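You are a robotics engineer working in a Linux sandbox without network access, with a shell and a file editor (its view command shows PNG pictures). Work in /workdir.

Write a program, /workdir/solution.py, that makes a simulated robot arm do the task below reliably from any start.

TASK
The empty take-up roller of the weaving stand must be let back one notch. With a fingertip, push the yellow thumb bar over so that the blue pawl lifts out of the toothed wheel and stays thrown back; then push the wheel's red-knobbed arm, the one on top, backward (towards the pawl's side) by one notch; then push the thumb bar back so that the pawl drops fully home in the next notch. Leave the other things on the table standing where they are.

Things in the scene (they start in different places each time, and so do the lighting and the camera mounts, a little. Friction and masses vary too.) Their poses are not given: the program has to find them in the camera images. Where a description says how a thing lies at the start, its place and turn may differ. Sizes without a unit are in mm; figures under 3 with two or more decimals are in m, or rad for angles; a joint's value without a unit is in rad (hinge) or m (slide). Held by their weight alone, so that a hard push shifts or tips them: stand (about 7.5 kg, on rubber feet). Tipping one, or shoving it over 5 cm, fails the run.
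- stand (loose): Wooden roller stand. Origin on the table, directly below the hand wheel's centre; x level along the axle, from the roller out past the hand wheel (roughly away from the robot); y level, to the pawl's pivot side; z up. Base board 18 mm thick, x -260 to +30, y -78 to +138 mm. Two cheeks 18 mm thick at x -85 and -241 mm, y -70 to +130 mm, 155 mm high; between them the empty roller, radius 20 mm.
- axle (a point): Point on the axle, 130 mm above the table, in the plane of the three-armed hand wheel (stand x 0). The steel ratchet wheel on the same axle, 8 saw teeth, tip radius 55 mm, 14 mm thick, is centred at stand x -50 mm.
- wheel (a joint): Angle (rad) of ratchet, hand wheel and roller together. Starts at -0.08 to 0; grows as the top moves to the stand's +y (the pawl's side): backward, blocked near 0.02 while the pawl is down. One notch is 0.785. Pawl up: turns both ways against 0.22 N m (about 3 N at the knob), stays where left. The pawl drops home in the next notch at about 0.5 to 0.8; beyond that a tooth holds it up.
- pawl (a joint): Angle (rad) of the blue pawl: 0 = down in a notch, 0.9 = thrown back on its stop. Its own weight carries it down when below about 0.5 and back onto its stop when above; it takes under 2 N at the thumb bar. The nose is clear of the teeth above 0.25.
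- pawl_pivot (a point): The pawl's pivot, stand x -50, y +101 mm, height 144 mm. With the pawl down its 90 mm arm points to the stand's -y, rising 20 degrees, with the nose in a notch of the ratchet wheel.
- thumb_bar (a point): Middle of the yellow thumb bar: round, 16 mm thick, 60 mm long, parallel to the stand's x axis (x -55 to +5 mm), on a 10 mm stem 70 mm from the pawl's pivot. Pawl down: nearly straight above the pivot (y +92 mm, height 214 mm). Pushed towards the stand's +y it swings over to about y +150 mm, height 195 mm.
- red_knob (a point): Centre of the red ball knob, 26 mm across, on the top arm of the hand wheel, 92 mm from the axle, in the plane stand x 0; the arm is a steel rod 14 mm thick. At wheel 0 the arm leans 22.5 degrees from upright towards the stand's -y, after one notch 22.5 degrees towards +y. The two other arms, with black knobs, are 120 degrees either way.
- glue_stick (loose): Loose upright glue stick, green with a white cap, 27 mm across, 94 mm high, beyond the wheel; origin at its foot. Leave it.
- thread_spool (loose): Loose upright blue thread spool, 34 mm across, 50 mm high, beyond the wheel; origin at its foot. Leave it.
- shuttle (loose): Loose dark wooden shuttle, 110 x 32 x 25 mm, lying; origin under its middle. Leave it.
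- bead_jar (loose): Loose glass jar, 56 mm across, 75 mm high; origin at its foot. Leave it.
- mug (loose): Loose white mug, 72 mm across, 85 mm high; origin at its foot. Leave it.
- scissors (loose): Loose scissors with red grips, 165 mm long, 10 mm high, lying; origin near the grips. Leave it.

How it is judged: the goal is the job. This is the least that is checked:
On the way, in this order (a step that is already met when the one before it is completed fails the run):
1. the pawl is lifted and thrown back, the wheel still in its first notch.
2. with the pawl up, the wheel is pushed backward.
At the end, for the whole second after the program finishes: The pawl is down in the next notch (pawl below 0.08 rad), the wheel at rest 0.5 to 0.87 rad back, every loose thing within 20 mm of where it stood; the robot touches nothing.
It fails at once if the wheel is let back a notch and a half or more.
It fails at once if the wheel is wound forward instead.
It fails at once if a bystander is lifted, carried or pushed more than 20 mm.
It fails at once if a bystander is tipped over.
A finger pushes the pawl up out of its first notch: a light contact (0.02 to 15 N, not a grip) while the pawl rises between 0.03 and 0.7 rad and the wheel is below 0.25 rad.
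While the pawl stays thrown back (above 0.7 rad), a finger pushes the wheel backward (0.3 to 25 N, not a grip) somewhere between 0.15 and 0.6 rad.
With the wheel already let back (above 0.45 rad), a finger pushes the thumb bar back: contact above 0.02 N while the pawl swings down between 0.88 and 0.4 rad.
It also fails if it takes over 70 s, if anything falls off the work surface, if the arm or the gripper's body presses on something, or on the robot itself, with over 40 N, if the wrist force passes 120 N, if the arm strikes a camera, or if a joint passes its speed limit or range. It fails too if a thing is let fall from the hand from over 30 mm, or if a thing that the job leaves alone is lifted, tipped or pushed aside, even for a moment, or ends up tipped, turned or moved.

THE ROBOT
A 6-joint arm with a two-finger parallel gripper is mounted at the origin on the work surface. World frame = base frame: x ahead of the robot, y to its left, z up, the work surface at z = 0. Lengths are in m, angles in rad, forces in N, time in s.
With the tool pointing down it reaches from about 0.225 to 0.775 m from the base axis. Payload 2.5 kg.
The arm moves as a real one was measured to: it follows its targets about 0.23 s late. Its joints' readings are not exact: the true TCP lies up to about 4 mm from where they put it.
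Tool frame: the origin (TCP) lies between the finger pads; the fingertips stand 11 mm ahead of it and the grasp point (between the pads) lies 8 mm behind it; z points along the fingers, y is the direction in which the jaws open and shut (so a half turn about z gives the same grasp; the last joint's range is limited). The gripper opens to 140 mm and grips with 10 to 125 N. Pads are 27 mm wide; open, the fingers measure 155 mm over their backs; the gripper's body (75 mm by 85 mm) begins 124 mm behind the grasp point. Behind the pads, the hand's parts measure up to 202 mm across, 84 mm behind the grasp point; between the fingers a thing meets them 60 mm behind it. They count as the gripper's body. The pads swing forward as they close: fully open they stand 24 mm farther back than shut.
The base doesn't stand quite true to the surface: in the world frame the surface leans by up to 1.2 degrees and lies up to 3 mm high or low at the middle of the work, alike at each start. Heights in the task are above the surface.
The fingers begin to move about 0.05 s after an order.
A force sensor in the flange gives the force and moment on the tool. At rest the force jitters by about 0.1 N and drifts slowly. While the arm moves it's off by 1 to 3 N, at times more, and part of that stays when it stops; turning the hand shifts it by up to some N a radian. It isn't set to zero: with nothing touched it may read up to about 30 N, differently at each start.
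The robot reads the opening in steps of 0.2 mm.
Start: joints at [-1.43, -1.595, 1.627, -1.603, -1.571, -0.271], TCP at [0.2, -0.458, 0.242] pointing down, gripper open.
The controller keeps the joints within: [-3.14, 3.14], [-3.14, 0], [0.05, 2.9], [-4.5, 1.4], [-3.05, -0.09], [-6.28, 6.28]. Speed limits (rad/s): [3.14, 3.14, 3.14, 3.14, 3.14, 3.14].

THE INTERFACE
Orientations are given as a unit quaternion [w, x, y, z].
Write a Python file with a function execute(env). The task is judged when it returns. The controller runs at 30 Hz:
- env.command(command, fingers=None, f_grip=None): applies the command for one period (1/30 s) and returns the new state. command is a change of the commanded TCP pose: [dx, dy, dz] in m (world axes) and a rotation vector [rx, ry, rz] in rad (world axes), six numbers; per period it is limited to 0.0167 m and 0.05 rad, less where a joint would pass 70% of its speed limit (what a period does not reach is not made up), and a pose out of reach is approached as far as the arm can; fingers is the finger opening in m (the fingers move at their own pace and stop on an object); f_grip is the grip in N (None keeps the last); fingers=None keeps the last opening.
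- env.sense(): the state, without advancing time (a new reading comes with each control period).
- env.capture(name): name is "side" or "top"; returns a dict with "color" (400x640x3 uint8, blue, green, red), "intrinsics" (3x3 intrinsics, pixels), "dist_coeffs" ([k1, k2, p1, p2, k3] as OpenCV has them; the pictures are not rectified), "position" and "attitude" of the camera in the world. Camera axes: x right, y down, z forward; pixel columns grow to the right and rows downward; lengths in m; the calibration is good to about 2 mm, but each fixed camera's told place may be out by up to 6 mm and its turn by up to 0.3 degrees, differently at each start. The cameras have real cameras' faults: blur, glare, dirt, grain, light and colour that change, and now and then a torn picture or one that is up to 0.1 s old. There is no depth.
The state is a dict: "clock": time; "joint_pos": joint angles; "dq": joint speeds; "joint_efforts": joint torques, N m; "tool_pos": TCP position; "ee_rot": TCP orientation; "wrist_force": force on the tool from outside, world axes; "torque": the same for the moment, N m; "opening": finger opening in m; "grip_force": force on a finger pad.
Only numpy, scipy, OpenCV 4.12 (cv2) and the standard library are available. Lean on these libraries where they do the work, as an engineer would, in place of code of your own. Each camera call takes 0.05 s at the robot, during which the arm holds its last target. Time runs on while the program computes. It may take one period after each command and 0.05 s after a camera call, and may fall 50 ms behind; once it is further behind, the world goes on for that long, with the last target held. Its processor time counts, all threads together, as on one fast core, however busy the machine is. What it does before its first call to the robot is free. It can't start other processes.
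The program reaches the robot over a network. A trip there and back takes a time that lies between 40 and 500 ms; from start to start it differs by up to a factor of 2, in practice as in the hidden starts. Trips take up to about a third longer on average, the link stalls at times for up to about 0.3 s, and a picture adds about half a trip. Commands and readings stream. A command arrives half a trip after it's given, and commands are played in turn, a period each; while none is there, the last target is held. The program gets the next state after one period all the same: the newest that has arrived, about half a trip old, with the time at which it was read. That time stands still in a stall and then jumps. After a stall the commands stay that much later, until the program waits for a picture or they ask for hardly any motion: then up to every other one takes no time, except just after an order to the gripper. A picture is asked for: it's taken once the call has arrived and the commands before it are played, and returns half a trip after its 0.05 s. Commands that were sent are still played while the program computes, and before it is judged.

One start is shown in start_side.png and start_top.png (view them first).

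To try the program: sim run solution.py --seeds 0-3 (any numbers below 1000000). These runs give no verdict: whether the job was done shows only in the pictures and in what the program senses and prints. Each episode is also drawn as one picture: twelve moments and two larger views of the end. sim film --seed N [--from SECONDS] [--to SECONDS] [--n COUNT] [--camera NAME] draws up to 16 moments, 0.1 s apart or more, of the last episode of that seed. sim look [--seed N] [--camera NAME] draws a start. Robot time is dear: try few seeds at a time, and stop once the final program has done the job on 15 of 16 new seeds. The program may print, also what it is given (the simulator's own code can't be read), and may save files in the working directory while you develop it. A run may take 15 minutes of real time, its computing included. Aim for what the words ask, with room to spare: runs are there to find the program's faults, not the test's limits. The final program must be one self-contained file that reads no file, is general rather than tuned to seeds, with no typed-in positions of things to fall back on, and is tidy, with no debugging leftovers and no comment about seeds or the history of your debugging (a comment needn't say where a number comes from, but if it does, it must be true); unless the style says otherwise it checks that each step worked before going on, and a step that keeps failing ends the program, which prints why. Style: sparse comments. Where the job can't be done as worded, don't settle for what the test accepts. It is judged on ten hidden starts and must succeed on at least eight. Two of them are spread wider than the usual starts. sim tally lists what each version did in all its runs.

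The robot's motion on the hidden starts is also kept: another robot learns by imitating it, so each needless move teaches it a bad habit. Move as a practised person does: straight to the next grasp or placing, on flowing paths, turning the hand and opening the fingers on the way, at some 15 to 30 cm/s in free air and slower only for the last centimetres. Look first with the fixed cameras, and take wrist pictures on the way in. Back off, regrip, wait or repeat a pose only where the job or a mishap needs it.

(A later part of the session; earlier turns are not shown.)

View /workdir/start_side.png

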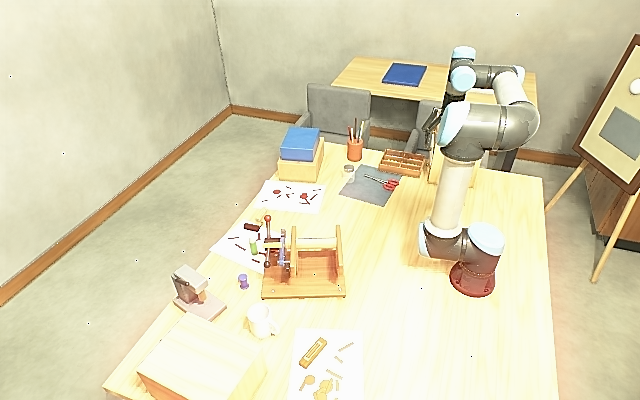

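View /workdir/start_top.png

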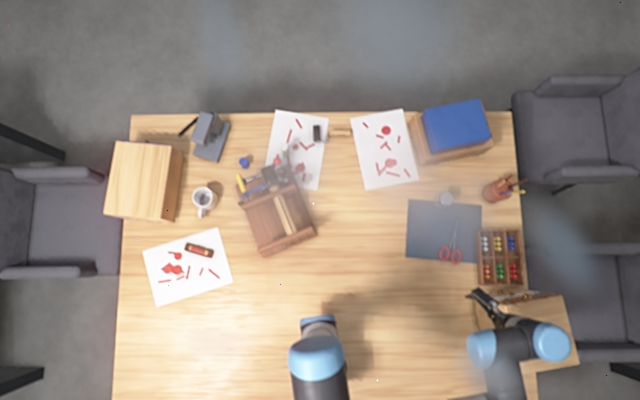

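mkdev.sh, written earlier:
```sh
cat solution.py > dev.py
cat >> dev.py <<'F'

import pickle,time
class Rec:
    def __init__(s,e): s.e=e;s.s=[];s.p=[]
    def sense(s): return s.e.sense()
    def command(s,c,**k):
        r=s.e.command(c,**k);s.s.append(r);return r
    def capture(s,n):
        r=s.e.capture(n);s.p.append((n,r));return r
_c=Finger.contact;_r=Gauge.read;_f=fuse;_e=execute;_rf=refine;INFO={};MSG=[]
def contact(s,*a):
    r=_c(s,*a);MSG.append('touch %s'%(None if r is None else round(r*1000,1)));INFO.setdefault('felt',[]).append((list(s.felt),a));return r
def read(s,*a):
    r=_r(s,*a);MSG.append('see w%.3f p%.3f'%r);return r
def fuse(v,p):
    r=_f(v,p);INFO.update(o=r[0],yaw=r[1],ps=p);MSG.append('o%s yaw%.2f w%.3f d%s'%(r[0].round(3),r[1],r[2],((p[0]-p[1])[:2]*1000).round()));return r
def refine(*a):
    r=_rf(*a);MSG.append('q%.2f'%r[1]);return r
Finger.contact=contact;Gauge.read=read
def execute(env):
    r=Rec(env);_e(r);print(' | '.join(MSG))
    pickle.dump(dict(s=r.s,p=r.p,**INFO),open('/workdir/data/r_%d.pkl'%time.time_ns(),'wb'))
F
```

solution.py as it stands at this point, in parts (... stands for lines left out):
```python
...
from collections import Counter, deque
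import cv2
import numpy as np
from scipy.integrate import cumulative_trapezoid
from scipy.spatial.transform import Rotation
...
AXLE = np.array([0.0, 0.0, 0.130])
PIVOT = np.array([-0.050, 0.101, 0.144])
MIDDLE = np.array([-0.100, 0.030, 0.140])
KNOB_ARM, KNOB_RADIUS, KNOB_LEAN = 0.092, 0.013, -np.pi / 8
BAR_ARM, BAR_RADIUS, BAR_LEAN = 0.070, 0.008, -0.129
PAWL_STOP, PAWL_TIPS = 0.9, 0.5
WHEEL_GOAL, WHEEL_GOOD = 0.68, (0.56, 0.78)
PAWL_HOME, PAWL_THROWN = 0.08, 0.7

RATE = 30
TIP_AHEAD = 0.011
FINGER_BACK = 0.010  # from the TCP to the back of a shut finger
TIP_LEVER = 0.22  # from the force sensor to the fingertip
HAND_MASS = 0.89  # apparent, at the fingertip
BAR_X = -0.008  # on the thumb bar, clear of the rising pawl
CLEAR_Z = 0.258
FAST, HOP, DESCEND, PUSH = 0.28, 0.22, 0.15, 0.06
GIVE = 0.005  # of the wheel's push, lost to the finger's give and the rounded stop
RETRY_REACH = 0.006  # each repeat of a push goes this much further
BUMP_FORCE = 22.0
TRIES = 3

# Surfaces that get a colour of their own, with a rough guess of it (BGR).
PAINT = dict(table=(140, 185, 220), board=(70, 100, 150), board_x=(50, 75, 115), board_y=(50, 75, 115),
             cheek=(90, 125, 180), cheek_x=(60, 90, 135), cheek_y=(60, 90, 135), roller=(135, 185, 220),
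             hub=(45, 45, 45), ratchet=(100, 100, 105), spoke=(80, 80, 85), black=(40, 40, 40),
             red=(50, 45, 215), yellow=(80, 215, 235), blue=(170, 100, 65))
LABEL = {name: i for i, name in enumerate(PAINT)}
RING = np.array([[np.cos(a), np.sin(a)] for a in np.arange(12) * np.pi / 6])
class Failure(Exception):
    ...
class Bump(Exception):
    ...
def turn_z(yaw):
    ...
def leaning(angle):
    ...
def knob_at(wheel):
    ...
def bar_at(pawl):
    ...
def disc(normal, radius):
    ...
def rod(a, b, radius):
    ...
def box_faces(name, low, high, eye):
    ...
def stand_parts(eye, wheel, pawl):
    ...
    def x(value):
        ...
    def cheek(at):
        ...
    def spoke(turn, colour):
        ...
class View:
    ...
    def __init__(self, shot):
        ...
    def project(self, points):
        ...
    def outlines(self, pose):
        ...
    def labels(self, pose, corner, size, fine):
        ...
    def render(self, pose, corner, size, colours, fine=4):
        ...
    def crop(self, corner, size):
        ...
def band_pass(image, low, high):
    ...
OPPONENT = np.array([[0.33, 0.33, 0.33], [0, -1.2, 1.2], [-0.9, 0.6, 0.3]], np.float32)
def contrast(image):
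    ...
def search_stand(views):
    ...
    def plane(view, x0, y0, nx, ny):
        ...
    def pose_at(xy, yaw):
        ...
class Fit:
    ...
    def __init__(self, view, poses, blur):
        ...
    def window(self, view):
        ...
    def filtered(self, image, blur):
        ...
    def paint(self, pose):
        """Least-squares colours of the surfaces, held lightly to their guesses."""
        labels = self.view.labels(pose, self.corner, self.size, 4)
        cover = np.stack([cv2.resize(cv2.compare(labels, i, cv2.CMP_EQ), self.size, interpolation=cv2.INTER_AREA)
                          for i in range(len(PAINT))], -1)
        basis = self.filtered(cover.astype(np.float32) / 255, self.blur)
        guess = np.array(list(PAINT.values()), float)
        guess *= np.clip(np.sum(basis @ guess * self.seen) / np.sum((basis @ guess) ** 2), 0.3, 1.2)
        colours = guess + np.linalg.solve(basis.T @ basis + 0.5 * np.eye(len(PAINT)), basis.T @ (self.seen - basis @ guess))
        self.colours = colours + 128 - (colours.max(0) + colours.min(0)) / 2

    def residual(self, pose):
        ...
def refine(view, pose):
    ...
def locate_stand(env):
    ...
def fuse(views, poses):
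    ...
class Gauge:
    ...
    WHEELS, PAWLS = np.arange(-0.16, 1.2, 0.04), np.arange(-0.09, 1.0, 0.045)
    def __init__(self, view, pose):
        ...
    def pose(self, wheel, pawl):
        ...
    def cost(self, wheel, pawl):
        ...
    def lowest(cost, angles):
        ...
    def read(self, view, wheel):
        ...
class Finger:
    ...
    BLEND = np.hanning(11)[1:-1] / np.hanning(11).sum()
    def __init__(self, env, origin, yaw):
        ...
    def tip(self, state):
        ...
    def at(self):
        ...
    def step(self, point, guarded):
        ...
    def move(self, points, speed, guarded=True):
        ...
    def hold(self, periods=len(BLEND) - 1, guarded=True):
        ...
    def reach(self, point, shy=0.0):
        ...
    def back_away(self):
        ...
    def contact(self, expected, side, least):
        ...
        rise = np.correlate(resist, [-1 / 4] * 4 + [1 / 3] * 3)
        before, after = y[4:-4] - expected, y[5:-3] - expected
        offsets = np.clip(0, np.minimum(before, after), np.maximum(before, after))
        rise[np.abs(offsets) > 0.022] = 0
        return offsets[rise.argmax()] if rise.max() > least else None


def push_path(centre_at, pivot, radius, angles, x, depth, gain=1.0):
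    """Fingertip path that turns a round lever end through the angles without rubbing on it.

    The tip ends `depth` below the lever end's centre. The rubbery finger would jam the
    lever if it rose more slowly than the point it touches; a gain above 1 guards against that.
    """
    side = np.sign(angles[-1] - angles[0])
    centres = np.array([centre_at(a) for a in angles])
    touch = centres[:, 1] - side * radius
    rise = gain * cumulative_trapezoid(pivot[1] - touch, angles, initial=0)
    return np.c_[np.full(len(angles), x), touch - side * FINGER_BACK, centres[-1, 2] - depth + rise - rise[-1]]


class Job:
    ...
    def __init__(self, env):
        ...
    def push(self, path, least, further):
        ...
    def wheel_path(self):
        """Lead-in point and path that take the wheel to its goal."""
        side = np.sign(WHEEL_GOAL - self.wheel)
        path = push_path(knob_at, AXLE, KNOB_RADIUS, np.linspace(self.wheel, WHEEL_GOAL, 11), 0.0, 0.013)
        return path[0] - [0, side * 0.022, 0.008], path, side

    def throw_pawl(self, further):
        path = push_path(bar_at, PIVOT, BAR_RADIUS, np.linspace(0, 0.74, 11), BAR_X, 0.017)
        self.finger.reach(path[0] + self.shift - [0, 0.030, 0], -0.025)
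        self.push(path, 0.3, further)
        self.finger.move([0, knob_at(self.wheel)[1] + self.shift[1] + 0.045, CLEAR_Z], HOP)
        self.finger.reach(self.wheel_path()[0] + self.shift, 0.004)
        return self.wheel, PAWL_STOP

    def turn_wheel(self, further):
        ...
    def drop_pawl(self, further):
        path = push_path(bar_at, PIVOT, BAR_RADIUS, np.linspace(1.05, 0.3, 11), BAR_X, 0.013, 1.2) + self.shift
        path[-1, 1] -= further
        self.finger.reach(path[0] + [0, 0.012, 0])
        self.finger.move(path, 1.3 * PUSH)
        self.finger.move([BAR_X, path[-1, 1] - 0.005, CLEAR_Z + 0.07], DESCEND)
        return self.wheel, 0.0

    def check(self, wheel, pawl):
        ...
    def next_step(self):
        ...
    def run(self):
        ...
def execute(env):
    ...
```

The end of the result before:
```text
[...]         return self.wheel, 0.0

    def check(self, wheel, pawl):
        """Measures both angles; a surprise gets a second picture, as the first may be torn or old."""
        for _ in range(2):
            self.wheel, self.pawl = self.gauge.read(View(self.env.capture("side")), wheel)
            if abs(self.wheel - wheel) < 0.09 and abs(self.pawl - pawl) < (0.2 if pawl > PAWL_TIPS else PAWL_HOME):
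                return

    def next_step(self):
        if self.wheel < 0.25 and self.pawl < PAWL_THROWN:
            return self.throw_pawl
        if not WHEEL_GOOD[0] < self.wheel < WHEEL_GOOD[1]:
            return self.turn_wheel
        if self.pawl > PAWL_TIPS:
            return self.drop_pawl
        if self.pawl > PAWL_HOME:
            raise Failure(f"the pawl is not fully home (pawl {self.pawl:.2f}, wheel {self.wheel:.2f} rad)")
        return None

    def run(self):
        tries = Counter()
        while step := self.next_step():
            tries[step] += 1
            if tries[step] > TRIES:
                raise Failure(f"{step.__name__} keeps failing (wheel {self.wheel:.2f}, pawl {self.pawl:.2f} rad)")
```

```bash
cd /workdir; cat > t6.py <<'E'
import pickle,glob
from solution import *
np.set_printoptions(precision=2,suppress=True,linewidth=220)
fs=sorted(glob.glob('data/r_*.pkl'))
L=pickle.load(open(fs[-2],'rb'));Rz=turn_z(L['yaw']);print(L['o'],L['yaw'])
S=[s for s in L['s'] if 4.3<s['clock']<5.2]
for s in S:print(round(s['clock'],2),(s['tool_pos']-L['o']-[0,0,.011])@Rz*1000,(s['wrist_force']-S[0]['wrist_force'])@Rz,(s['torque']-S[0]['torque'])@Rz,s['opening'],s['grip_force'])
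r=[]
for f in fs[-4:]:
    L=pickle.load(open(f,'rb'));Rz=turn_z(L['yaw']);v=View(L['p'][-1][1]);tip=L['o']+Rz@[-.008,.125,.33]
    co=np.round(v.project(tip))-[24,36];r.append(cv2.resize(v.crop(co,(48,56)),None,fx=9,fy=9,interpolation=cv2.INTER_CUBIC))
cv2.imwrite('pics/p.png',(255*(np.hstack(r).clip(0,255)/255)**.6).astype(np.uint8))
E
python3 t6.py; sim film --seed 100 --from 4.5 --to 4.9 --n 4 --camera side
```

View /workdir/pics/p.png

```text
[ 0.48  0.06 -0.  ] -0.49132680087940217
4.33 [ -7.92  63.98 191.05] [0. 0. 0.] [0. 0. 0.] 0.0 0.0
4.35 [ -7.92  65.48 190.99] [-0.31  0.34  0.36] [ 0.02  0.   -0.02] 0.0 0.0
4.39 [ -7.93  68.01 190.97] [0.22 0.06 0.48] [ 0.    0.   -0.01] 0.0 0.0
4.42 [ -7.93  70.02 191.  ] [ 0.44  0.63 -0.24] [ 0.01 -0.   -0.01] 0.0 0.0
4.46 [ -7.96  72.01 191.08] [0.24 0.31 0.38] [ 0.    0.01 -0.01] 0.0 0.0
4.49 [ -7.93  74.02 191.23] [0.44 0.17 0.29] [ 0.02 -0.   -0.  ] 0.0 0.0
4.51 [ -7.94  75.02 191.3 ] [ 1.05  0.59 -0.37] [ 0.01 -0.01 -0.01] 0.0 0.0
4.56 [ -7.91  78.05 191.56] [ 1.11 -0.47 -0.62] [ 0.02 -0.01 -0.01] 0.0 0.0
4.59 [ -7.92  80.07 191.72] [ 0.24 -0.5  -0.73] [ 0.   -0.   -0.01] 0.0 0.0
4.62 [ -7.9   81.57 191.85] [-0.26 -0.07 -0.69] [-0.03  0.01 -0.01] -0.0 0.16176917706616223
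4.66 [ -7.88  84.07 192.04] [ 0.58 -0.33  1.97] [-0.19  0.05 -0.  ] -0.0 1.0782368760555983
4.68 [ -7.83  85.58 192.18] [ 0.24 -0.89  3.9 ] [-0.23  0.12 -0.  ] -0.0 1.5370788238942623
4.72 [ -7.77  88.15 192.4 ] [ 0.11 -1.18  4.98] [-0.24  0.24  0.  ] -0.0 2.2099538147449493
4.76 [ -7.73  90.2  192.5 ] [-1.28 -0.21  7.63] [-0.22  0.33 -0.  ] -0.0 2.711843065917492
4.79 [ -7.66  92.29 192.61] [-1.14  0.03  8.87] [-0.16  0.4  -0.  ] -0.0 3.200184367597103
4.83 [ -7.63  94.34 192.64] [-1.95 -0.64  9.3 ] [-0.09  0.41 -0.01] -0.0 3.2462952565401793
4.86 [ -7.65  96.35 192.49] [0.41 0.1  3.29] [-0.02 -0.04 -0.02] -0.0 1.0135178547352552
4.89 [ -7.72  98.27 192.1 ] [ 1.07 -0.09  2.05] [-0.02 -0.05 -0.  ] -0.0 0.7289222627878189
4.92 [ -7.78 100.22 191.72] [-0.19  0.31  1.39] [-0.01 -0.03 -0.01] -0.0 0.5537205096334219
4.96 [ -7.82 102.16 191.31] [ 0.07 -0.01  0.73] [-0.   -0.02 -0.02] -0.0 0.4291498241946101
4.99 [ -7.84 104.08 190.93] [-0.73  0.13  1.23] [-0.   -0.01 -0.01] -0.0 0.339012430049479
5.03 [ -7.86 105.93 190.51] [-0.26 -0.35  1.23] [ 0.01 -0.   -0.01] -0.0 0.27188529493287206
5.06 [ -7.88 107.73 190.08] [ 0.45 -0.33  0.42] [ 0.   -0.02 -0.01] -0.0 0.22069080965593457
5.09 [ -7.89 109.46 189.64] [ 0.44  0.11 -0.24] [ 0.01 -0.01 -0.  ] -0.0 0.18093697959557176
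5.12 [ -7.89 111.19 189.19] [ 0.03 -0.85  0.69] [-0.01  0.01 -0.01] -0.0 0.14880707720294595
5.16 [ -7.91 112.88 188.7 ] [ 0.44 -0.24  0.71] [ 0.01 -0.   -0.02] -0.0 0.12082238565199077
5.19 [ -7.91 114.57 188.22] [ 0.87  0.64 -0.23] [ 0.02 -0.01 -0.01] -0.0 0.09364172467030585
picture: /workdir/pics/part_0_100.png
```

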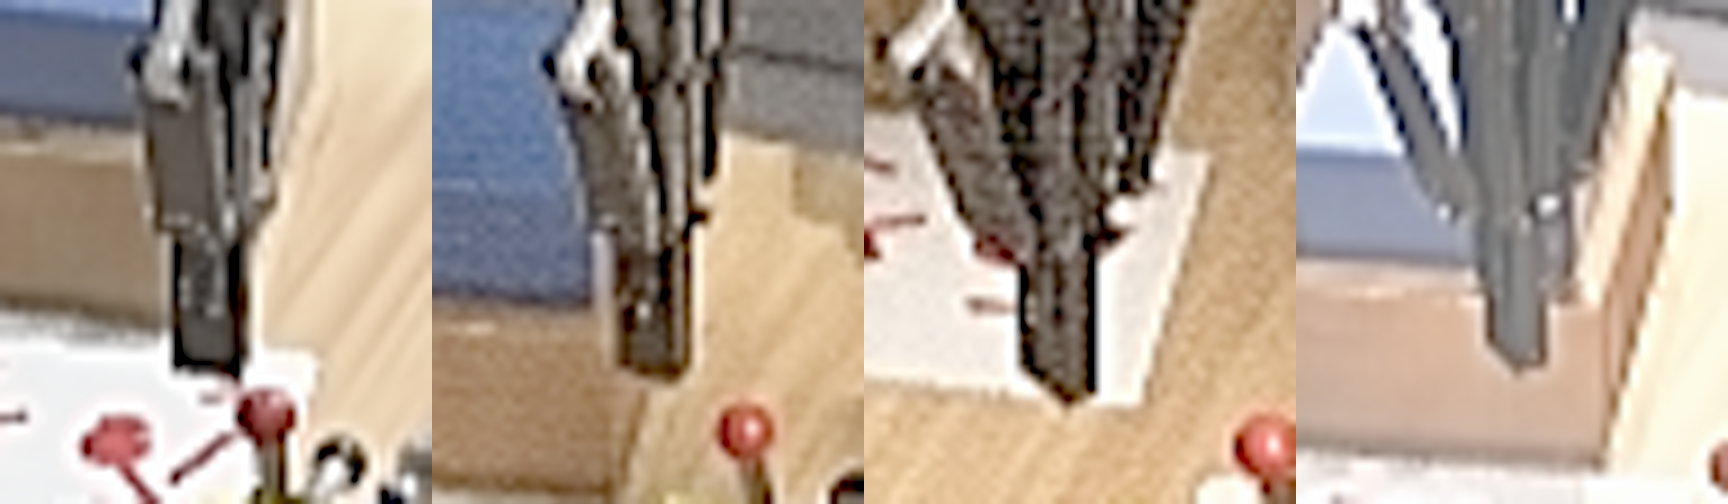

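```bash
cd /workdir; cat > t7.py <<'E'
import pickle,glob,sys
from solution import *
np.set_printoptions(precision=1,suppress=True,linewidth=220)
for f in sorted(glob.glob('data/r_*.pkl'))[-int(sys.argv[1]):]:
    L=pickle.load(open(f,'rb'));Rz=turn_z(L['yaw']);S=L['s']
    P=(np.array([s['tool_pos'] for s in S])-L['o']-[0,0,.011])@Rz;F=np.array([s['wrist_force'] for s in S])@Rz;G=np.array([s['grip_force'] for s in S]);T=np.array([s['torque'] for s in S])@Rz/.22
    j=np.argmax(P[:,1]>.055);F-=np.median(F[j-10:j+5],0);T-=np.median(T[j-3:j+3],0)
    a=slice(j,j+35);k=j+np.argmin(P[j:j+130,1]);b=slice(k,k+70);c=slice(np.argmax(P[:,1])+12,None)
    v=View(L['p'][2][1]);
    print('oz%5.1f'%(L['o'][2]*1e3),*['| Fz %4.1f Fy %4.1f grip %4.1f'%(F[s,2].max(),abs(T[s,0]).max(),G[s].max()) for s in(a,b,c)])
E
python3 t7.py 11
python3 - <<'E'
import pickle,glob,sys
sys.path.insert(0,'/workdir')
from solution import *
r=[]
for f in sorted(glob.glob('/workdir/data/e_*.pkl')):
    L=pickle.load(open(f,'rb'));Rz=turn_z(L['yaw'])
    for i in(2,5,6):
        n,s,_,st=L['pics'][i];v=View(s);p=L['ps'][0]
        st=min((x for c,x in L['s']),key=lambda x:abs(x['clock']-st['clock']-.05))
        tip=st['tool_pos']-[0,0,.011]-L['o']+[p[0],p[1],0];co=np.round(v.project(tip))-[15,28]
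        im=cv2.resize(v.crop(co,(30,38)),None,fx=11,fy=11,interpolation=cv2.INTER_CUBIC);im=(255*(im.clip(0,255)/255)**.55).astype(np.uint8)
        for h in range(0,70,10):cv2.circle(im,tuple(((v.project(tip+Rz@[0,.008,h/1e3])-co+.5)*11).astype(int).tolist()),2,(0,255,0),-1)
        r.append(im)
cv2.imwrite('/workdir/pics/p.png',np.hstack(r))
E
```

View /workdir/pics/p.png

```text
oz -1.6 | Fz  1.3 Fy  0.7 grip  0.2 | Fz  4.8 Fy  5.9 grip  2.1 | Fz  1.2 Fy  1.3 grip  0.4
oz  0.6 | Fz  0.8 Fy  1.6 grip  0.7 | Fz  4.5 Fy  6.0 grip  2.1 | Fz  1.2 Fy  2.5 grip  0.8
oz  3.5 | Fz  0.9 Fy  0.6 grip  0.5 | Fz  4.1 Fy  6.5 grip  2.2 | Fz  1.4 Fy  1.5 grip  0.5
oz -1.3 | Fz  1.4 Fy  0.6 grip  0.2 | Fz  1.3 Fy  4.2 grip  1.4 | Fz  2.0 Fy  2.5 grip  0.8
oz -2.0 | Fz  1.7 Fy  0.7 grip  0.2 | Fz  2.4 Fy  0.7 grip  0.2 | Fz  2.2 Fy  0.7 grip  0.0
oz  0.2 | Fz  1.4 Fy  1.0 grip  0.4 | Fz  3.0 Fy  5.9 grip  1.8 | Fz  0.6 Fy  1.3 grip  0.4
oz -2.0 | Fz  1.8 Fy  0.9 grip  0.3 | Fz  5.5 Fy  7.2 grip  2.4 | Fz  1.4 Fy  1.4 grip  0.3
oz  1.0 | Fz  1.2 Fy  0.6 grip  0.2 | Fz  5.1 Fy  6.1 grip  2.2 | Fz  1.4 Fy  1.8 grip  0.6
oz  0.9 | Fz  1.1 Fy  0.7 grip  0.2 | Fz  1.9 Fy  4.7 grip  1.5 | Fz  1.8 Fy  3.1 grip  1.0
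oz -1.8 | Fz  9.4 Fy  1.1 grip  3.2 | Fz  4.6 Fy  7.0 grip  2.5 | Fz  0.6 Fy  1.1 grip  0.4
oz  2.7 | Fz  1.4 Fy  0.5 grip  0.2 | Fz  5.1 Fy  7.0 grip  2.4 | Fz  0.7 Fy  1.8 grip  0.4
```

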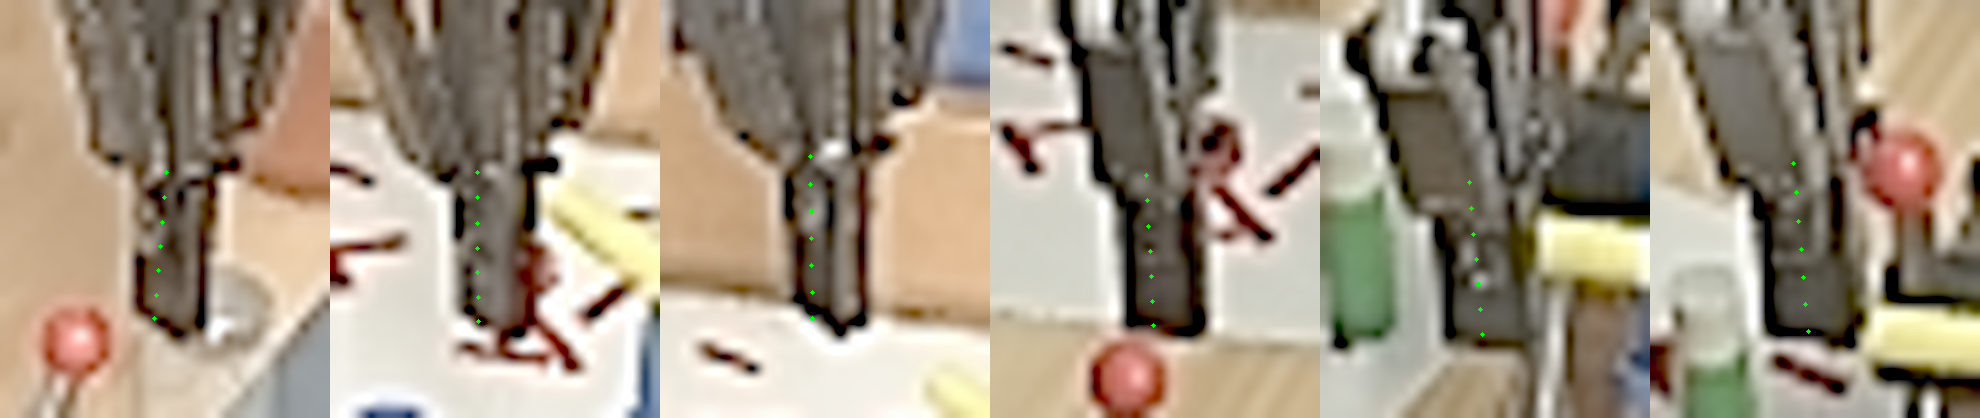

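```bash
cd /workdir; python3 - <<'E'
v=open('solution.py').read()
def rep(a,b):
    global v
    assert v.count(a)==1,a
    v=v.replace(a,b)
rep("11), 0.0, 0.013)","11), 0.0)");rep("BAR_X, 0.017)","BAR_X)");rep("BAR_X, 0.013, 1.2)","BAR_X, gain=1.2)")
rep("x, depth, gain=1.0)","x, gain=1.0)");rep("- depth +","- DEPTH +")
rep("""    The tip ends `depth` below the lever end's centre. The rubbery finger would jam the
    lever if it rose more slowly than the point it touches; a gain above 1 guards against that.
""","""    A finger that rises more slowly than the point it touches can jam the lever by friction;
    a gain above 1 guards against that.
""")
rep("CLEAR_Z = 0.258\n","DEPTH = 0.008  # of the tip below a lever end's centre after a push; keeps it off the finger's rib\nCLEAR_Z = 0.258\n")
rep("""        colours = guess + np.linalg.solve(basis.T @ basis + 0.5 * np.eye(len(PAINT)), basis.T @ (self.seen - basis @ guess))
""","""        normal = basis.T @ basis + 0.5 * np.eye(len(PAINT))
        colours = guess + np.linalg.solve(normal, basis.T @ (self.seen - basis @ guess))
""")
open('solution.py','w').write(v)
E
sh mkdev.sh; sim run dev.py --seeds 100-100 | grep -v drawn;  sim run dev.py --seeds 104-106 | grep -v drawn; python3 t7.py 4
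```

```text
seed 100: ran (14.29 s, 0.6 s of it while the program computed)
  peaks (forces smoothed over 0.04 s; joint_speed as a share of its limit): {'wrist_N': 6.57, 'joint_speed': 0.23}
  printed:
    Done: wheel at 0.64 rad, pawl at -0.00 rad
    q0.46 | q0.63 | o[ 0.479  0.061 -0.002] yaw-0.49 w0.000 d[3. 8.] | touch None | touch 3.0 | see w0.014 p0.889 | touch 1.6 | see w0.641 p0.894 | see w0.645 p-0.000
1 run
seed 104: ran (14.81 s, 0.53 s of it while the program computed)
  peaks (forces smoothed over 0.04 s; joint_speed as a share of its limit): {'wrist_N': 6.99, 'joint_speed': 0.2}
  printed:
    Done: wheel at 0.65 rad, pawl at 0.01 rad
    q0.51 | q0.54 | o[0.647 0.006 0.   ] yaw-0.29 w-0.055 d[ 2. -1.] | touch 2.1 | see w-0.057 p0.894 | touch 1.5 | see w0.648 p0.900 | see w0.648 p0.011
seed 105: ran (15.2 s, 0.58 s of it while the program computed)
  peaks (forces smoothed over 0.04 s; joint_speed as a share of its limit): {'wrist_N': 6.14, 'joint_speed': 0.21}
  printed:
    Done: wheel at 0.68 rad, pawl at -0.02 rad
    q0.42 | q0.51 | o[0.617 0.107 0.003] yaw-0.08 w-0.060 d[-14. -13.] | touch 0.0 | see w-0.047 p0.875 | touch 0.0 | see w0.677 p0.879 | see w0.679 p-0.021
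seed 106: ran (14.55 s, 0.48 s of it while the program computed)
  peaks (forces smoothed over 0.04 s; joint_speed as a share of its limit): {'wrist_N': 7.37, 'joint_speed': 0.21}
  printed:
    Done: wheel at 0.67 rad, pawl at 0.00 rad
    q0.60 | q0.53 | o[ 0.561 -0.029  0.001] yaw-0.04 w-0.004 d[ 4. -1.] | touch None | touch None | touch None | touch None | touch 1.1 | see w-0.009 p0.891 | touch 4.6 | see w0.673 p0.886 | see w0.673 p0.004
3 run
oz -1.8 | Fz  1.2 Fy  1.0 grip  0.3 | Fz  5.4 Fy  7.0 grip  2.4 | Fz  0.9 Fy  1.2 grip  0.3
oz  0.5 | Fz  1.7 Fy  1.1 grip  0.3 | Fz  6.3 Fy  7.2 grip  2.5 | Fz  1.4 Fy  1.4 grip  0.4
oz  0.3 | Fz  1.2 Fy  0.7 grip  0.2 | Fz  5.7 Fy  6.9 grip  2.4 | Fz  0.9 Fy  1.5 grip  0.4
oz  2.9 | Fz  1.4 Fy  2.1 grip  0.4 | Fz  4.7 Fy  6.1 grip  2.1 | Fz  1.0 Fy  1.7 grip  0.6
```

```bash
cd /workdir; sim run solution.py --seeds 107-112 | grep -v -e printed: 
```

```text
seed 107: ran (15.41 s, 0.51 s of it while the program computed)
  peaks (forces smoothed over 0.04 s; joint_speed as a share of its limit): {'wrist_N': 6.19, 'joint_speed': 0.21}
    Done: wheel at 0.67 rad, pawl at -0.01 rad
seed 108: ran (14.6 s, 0.48 s of it while the program computed)
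  peaks (forces smoothed over 0.04 s; joint_speed as a share of its limit): {'wrist_N': 6.01, 'joint_speed': 0.21}
    Done: wheel at 0.69 rad, pawl at 0.00 rad
seed 109: ran (14.7 s, 0.55 s of it while the program computed)
  peaks (forces smoothed over 0.04 s; joint_speed as a share of its limit): {'wrist_N': 6.79, 'joint_speed': 0.22}
    Done: wheel at 0.64 rad, pawl at -0.00 rad
seed 110: ran (14.22 s, 0.46 s of it while the program computed)
  peaks (forces smoothed over 0.04 s; joint_speed as a share of its limit): {'wrist_N': 6.45, 'joint_speed': 0.2}
    Done: wheel at 0.67 rad, pawl at -0.00 rad
seed 111: ran (14.17 s, 0.48 s of it while the program computed)
  peaks (forces smoothed over 0.04 s; joint_speed as a share of its limit): {'wrist_N': 6.38, 'joint_speed': 0.18}
    Done: wheel at 0.68 rad, pawl at -0.01 rad
seed 112: ran (14.54 s, 0.53 s of it while the program computed)
  peaks (forces smoothed over 0.04 s; joint_speed as a share of its limit): {'wrist_N': 7.98, 'joint_speed': 0.2}
    Done: wheel at 0.69 rad, pawl at 0.01 rad
seed 107 drawn, picture: /workdir/pics/film_35_107.png
seed 108 drawn, picture: /workdir/pics/film_35_108.png
seed 109 drawn, picture: /workdir/pics/film_35_109.png
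seed 110 drawn, picture: /workdir/pics/film_35_110.png
seed 111 drawn, picture: /workdir/pics/film_35_111.png
seed 112 drawn, picture: /workdir/pics/film_35_112.png
6 run
```

```bash
cd /workdir; sim run solution.py --seeds 113-119 | grep -v -e printed: -e drawn; sim tally | tail -5
python3 - <<'E'
import glob,cv2,numpy as np
t=[]
for s in range(104,120):
    im=cv2.imread(sorted(glob.glob('pics/film_*_%d.png'%s))[-1]);t.append(cv2.resize(im[800:990,790:1030],None,fx=2,fy=2,interpolation=cv2.INTER_CUBIC))
cv2.imwrite('pics/p.png',np.vstack([np.hstack(t[i:i+4]) for i in range(0,16,4)]))
E
```

View /workdir/pics/p.png

```text
seed 113: ran (15.03 s, 0.53 s of it while the program computed)
  peaks (forces smoothed over 0.04 s; joint_speed as a share of its limit): {'wrist_N': 6.57, 'joint_speed': 0.2}
    Done: wheel at 0.68 rad, pawl at 0.00 rad
seed 114: ran (13.82 s, 0.49 s of it while the program computed)
  peaks (forces smoothed over 0.04 s; joint_speed as a share of its limit): {'wrist_N': 5.6, 'joint_speed': 0.18}
    Done: wheel at 0.68 rad, pawl at -0.00 rad
seed 115: ran (15.05 s, 0.52 s of it while the program computed)
  peaks (forces smoothed over 0.04 s; joint_speed as a share of its limit): {'wrist_N': 7.15, 'joint_speed': 0.21}
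    Done: wheel at 0.67 rad, pawl at -0.01 rad
seed 116: ran (15.08 s, 0.5 s of it while the program computed)
  peaks (forces smoothed over 0.04 s; joint_speed as a share of its limit): {'wrist_N': 4.94, 'joint_speed': 0.22}
    Done: wheel at 0.76 rad, pawl at -0.01 rad
seed 117: ran (15.09 s, 0.47 s of it while the program computed)
  peaks (forces smoothed over 0.04 s; joint_speed as a share of its limit): {'wrist_N': 5.06, 'joint_speed': 0.22}
    Done: wheel at 0.71 rad, pawl at -0.02 rad
seed 118: ran (15.23 s, 0.54 s of it while the program computed)
  peaks (forces smoothed over 0.04 s; joint_speed as a share of its limit): {'wrist_N': 6.34, 'joint_speed': 0.23}
    Done: wheel at 0.70 rad, pawl at -0.01 rad
seed 119: ran (15.0 s, 0.56 s of it while the program computed)
  peaks (forces smoothed over 0.04 s; joint_speed as a share of its limit): {'wrist_N': 5.73, 'joint_speed': 0.2}
    Done: wheel at 0.67 rad, pawl at -0.02 rad
7 run
version 6, inj2.py: 1 runs, on seeds 5; peak wrist force 7 N, highest fall 0 mm, largest shift of a thing to be left alone 0 mm
version 7, inj1.py: 1 runs, on seeds 4; peak wrist force 7 N, highest fall 0 mm, largest shift of a thing to be left alone 0 mm
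version 8, dev.py: 4 runs, on seeds 100-103; peak wrist force 8 N, highest fall 0 mm, largest shift of a thing to be left alone 0 mm
version 9, dev.py: 4 runs, on seeds 100,104-106; peak wrist force 7 N, highest fall 0 mm, largest shift of a thing to be left alone 0 mm
version 10, solution.py as it stands: 13 runs, on seeds 107-119; peak wrist force 8 N, highest fall 0 mm, largest shift of a thing to be left alone 0 mm
```

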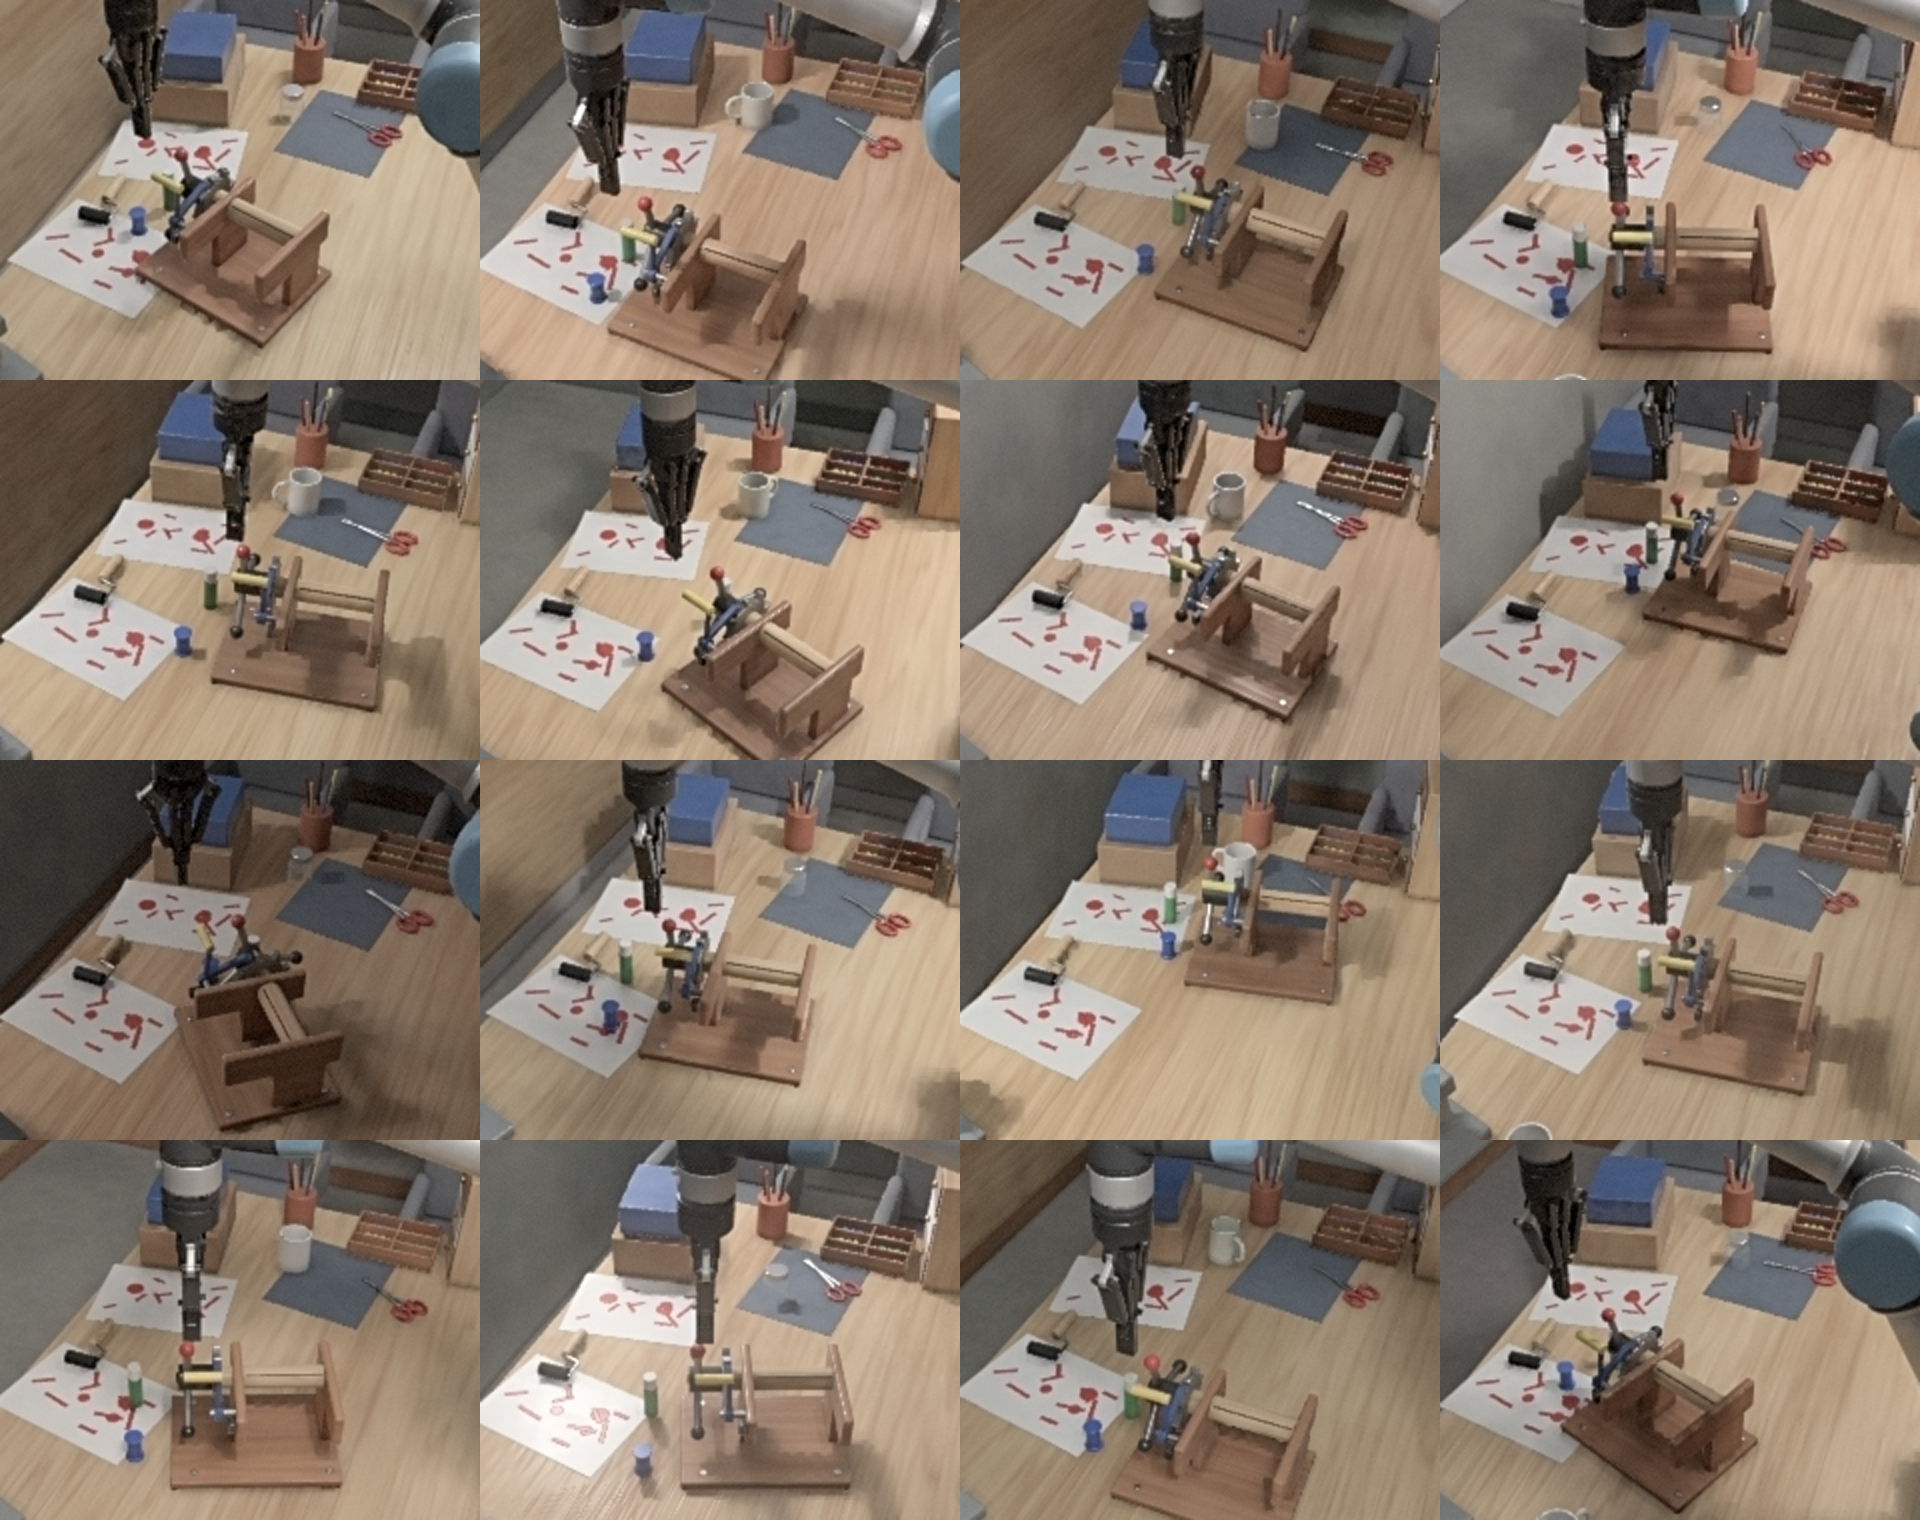

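```bash
cd /workdir; sim run dev.py --seeds 116-116 | grep -v drawn; python3 plot.py 1
```

View /workdir/pics/p.png

```text
seed 116: ran (15.08 s, 0.5 s of it while the program computed)
  peaks (forces smoothed over 0.04 s; joint_speed as a share of its limit): {'wrist_N': 4.94, 'joint_speed': 0.22}
  printed:
    Done: wheel at 0.76 rad, pawl at -0.01 rad
    q0.52 | q0.52 | o[0.592 0.107 0.003] yaw0.40 w-0.058 d[ 6. -9.] | touch 1.0 | see w-0.076 p0.858 | touch 2.7 | see w0.709 p0.860 | see w0.758 p-0.008
1 run
```

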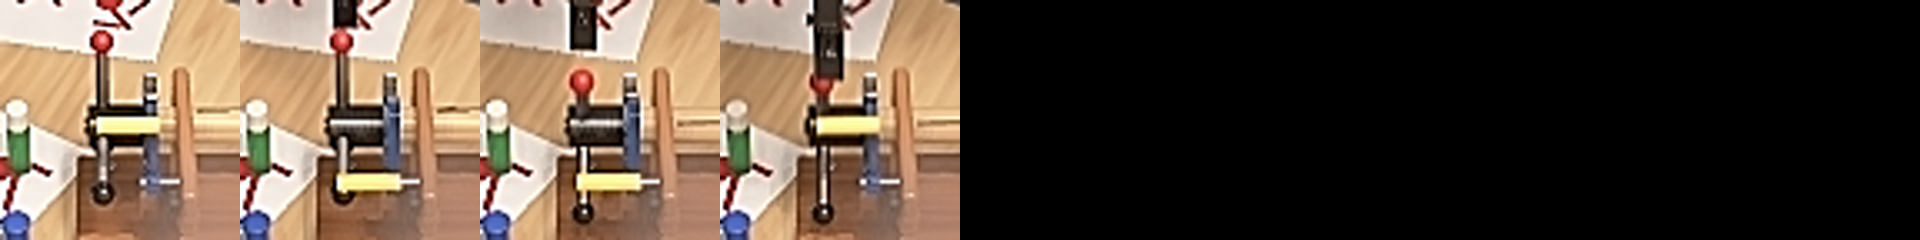

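```bash
cd /workdir; python3 - <<'E'
v=open('solution.py').read()
a="CLEAR_Z + 0.07], DESCEND)\n"
assert v.count(a)==1
open('solution.py','w').write(v.replace(a,"CLEAR_Z + 0.08], DESCEND)\n        self.finger.hold()  # the lagging finger would still hide the knob from the camera\n"))
E
sim run solution.py --seeds 116-116 | grep -v -e printed: -e drawn; sim run solution.py --seeds 120-122 | grep -v -e printed: -e drawn; sim tally | tail -1; rm -f inj?.py exp.py dev.py; grep -n -i -e seed -e open\( -e pickle solution.py; tail -32 solution.py
```

```text
seed 116: ran (15.4 s, 0.5 s of it while the program computed)
  peaks (forces smoothed over 0.04 s; joint_speed as a share of its limit): {'wrist_N': 4.94, 'joint_speed': 0.22}
    Done: wheel at 0.71 rad, pawl at -0.00 rad
1 run
seed 120: ran (14.1 s, 0.54 s of it while the program computed)
  peaks (forces smoothed over 0.04 s; joint_speed as a share of its limit): {'wrist_N': 5.79, 'joint_speed': 0.19}
    Done: wheel at 0.70 rad, pawl at -0.01 rad
seed 121: ran (14.67 s, 0.45 s of it while the program computed)
  peaks (forces smoothed over 0.04 s; joint_speed as a share of its limit): {'wrist_N': 5.91, 'joint_speed': 0.19}
    Done: wheel at 0.66 rad, pawl at -0.01 rad
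seed 122: ran (14.74 s, 0.45 s of it while the program computed)
  peaks (forces smoothed over 0.04 s; joint_speed as a share of its limit): {'wrist_N': 5.63, 'joint_speed': 0.19}
    Done: wheel at 0.64 rad, pawl at 0.00 rad
3 run
version 11, solution.py as it stands: 4 runs, on seeds 116,120-122; peak wrist force 6 N, highest fall 0 mm, largest shift of a thing to be left alone 0 mm
        if self.wheel < 0.25 and self.pawl < PAWL_THROWN:
            return self.throw_pawl
        if not WHEEL_GOOD[0] < self.wheel < WHEEL_GOOD[1]:
            return self.turn_wheel
        if self.pawl > PAWL_TIPS:
            return self.drop_pawl
        if self.pawl > PAWL_HOME:
            raise Failure(f"the pawl is not fully home (pawl {self.pawl:.2f}, wheel {self.wheel:.2f} rad)")
        return None

    def run(self):
        tries = Counter()
        while step := self.next_step():
            tries[step] += 1
            if tries[step] > TRIES:
                raise Failure(f"{step.__name__} keeps failing (wheel {self.wheel:.2f}, pawl {self.pawl:.2f} rad)")
            try:
                expected = step(RETRY_REACH * (tries[step] - 1))
                self.finger.hold()
            except Bump:
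                print(f"{step.__name__}: met too much force, backing away")
                self.finger.back_away()
                expected = self.wheel, self.pawl
            self.check(*expected)
        print(f"Done: wheel at {self.wheel:.2f} rad, pawl at {self.pawl:.2f} rad")


def execute(env):
    try:
        Job(env).run()
    except Failure as why:
        print(f"Stopped: {why}")
```

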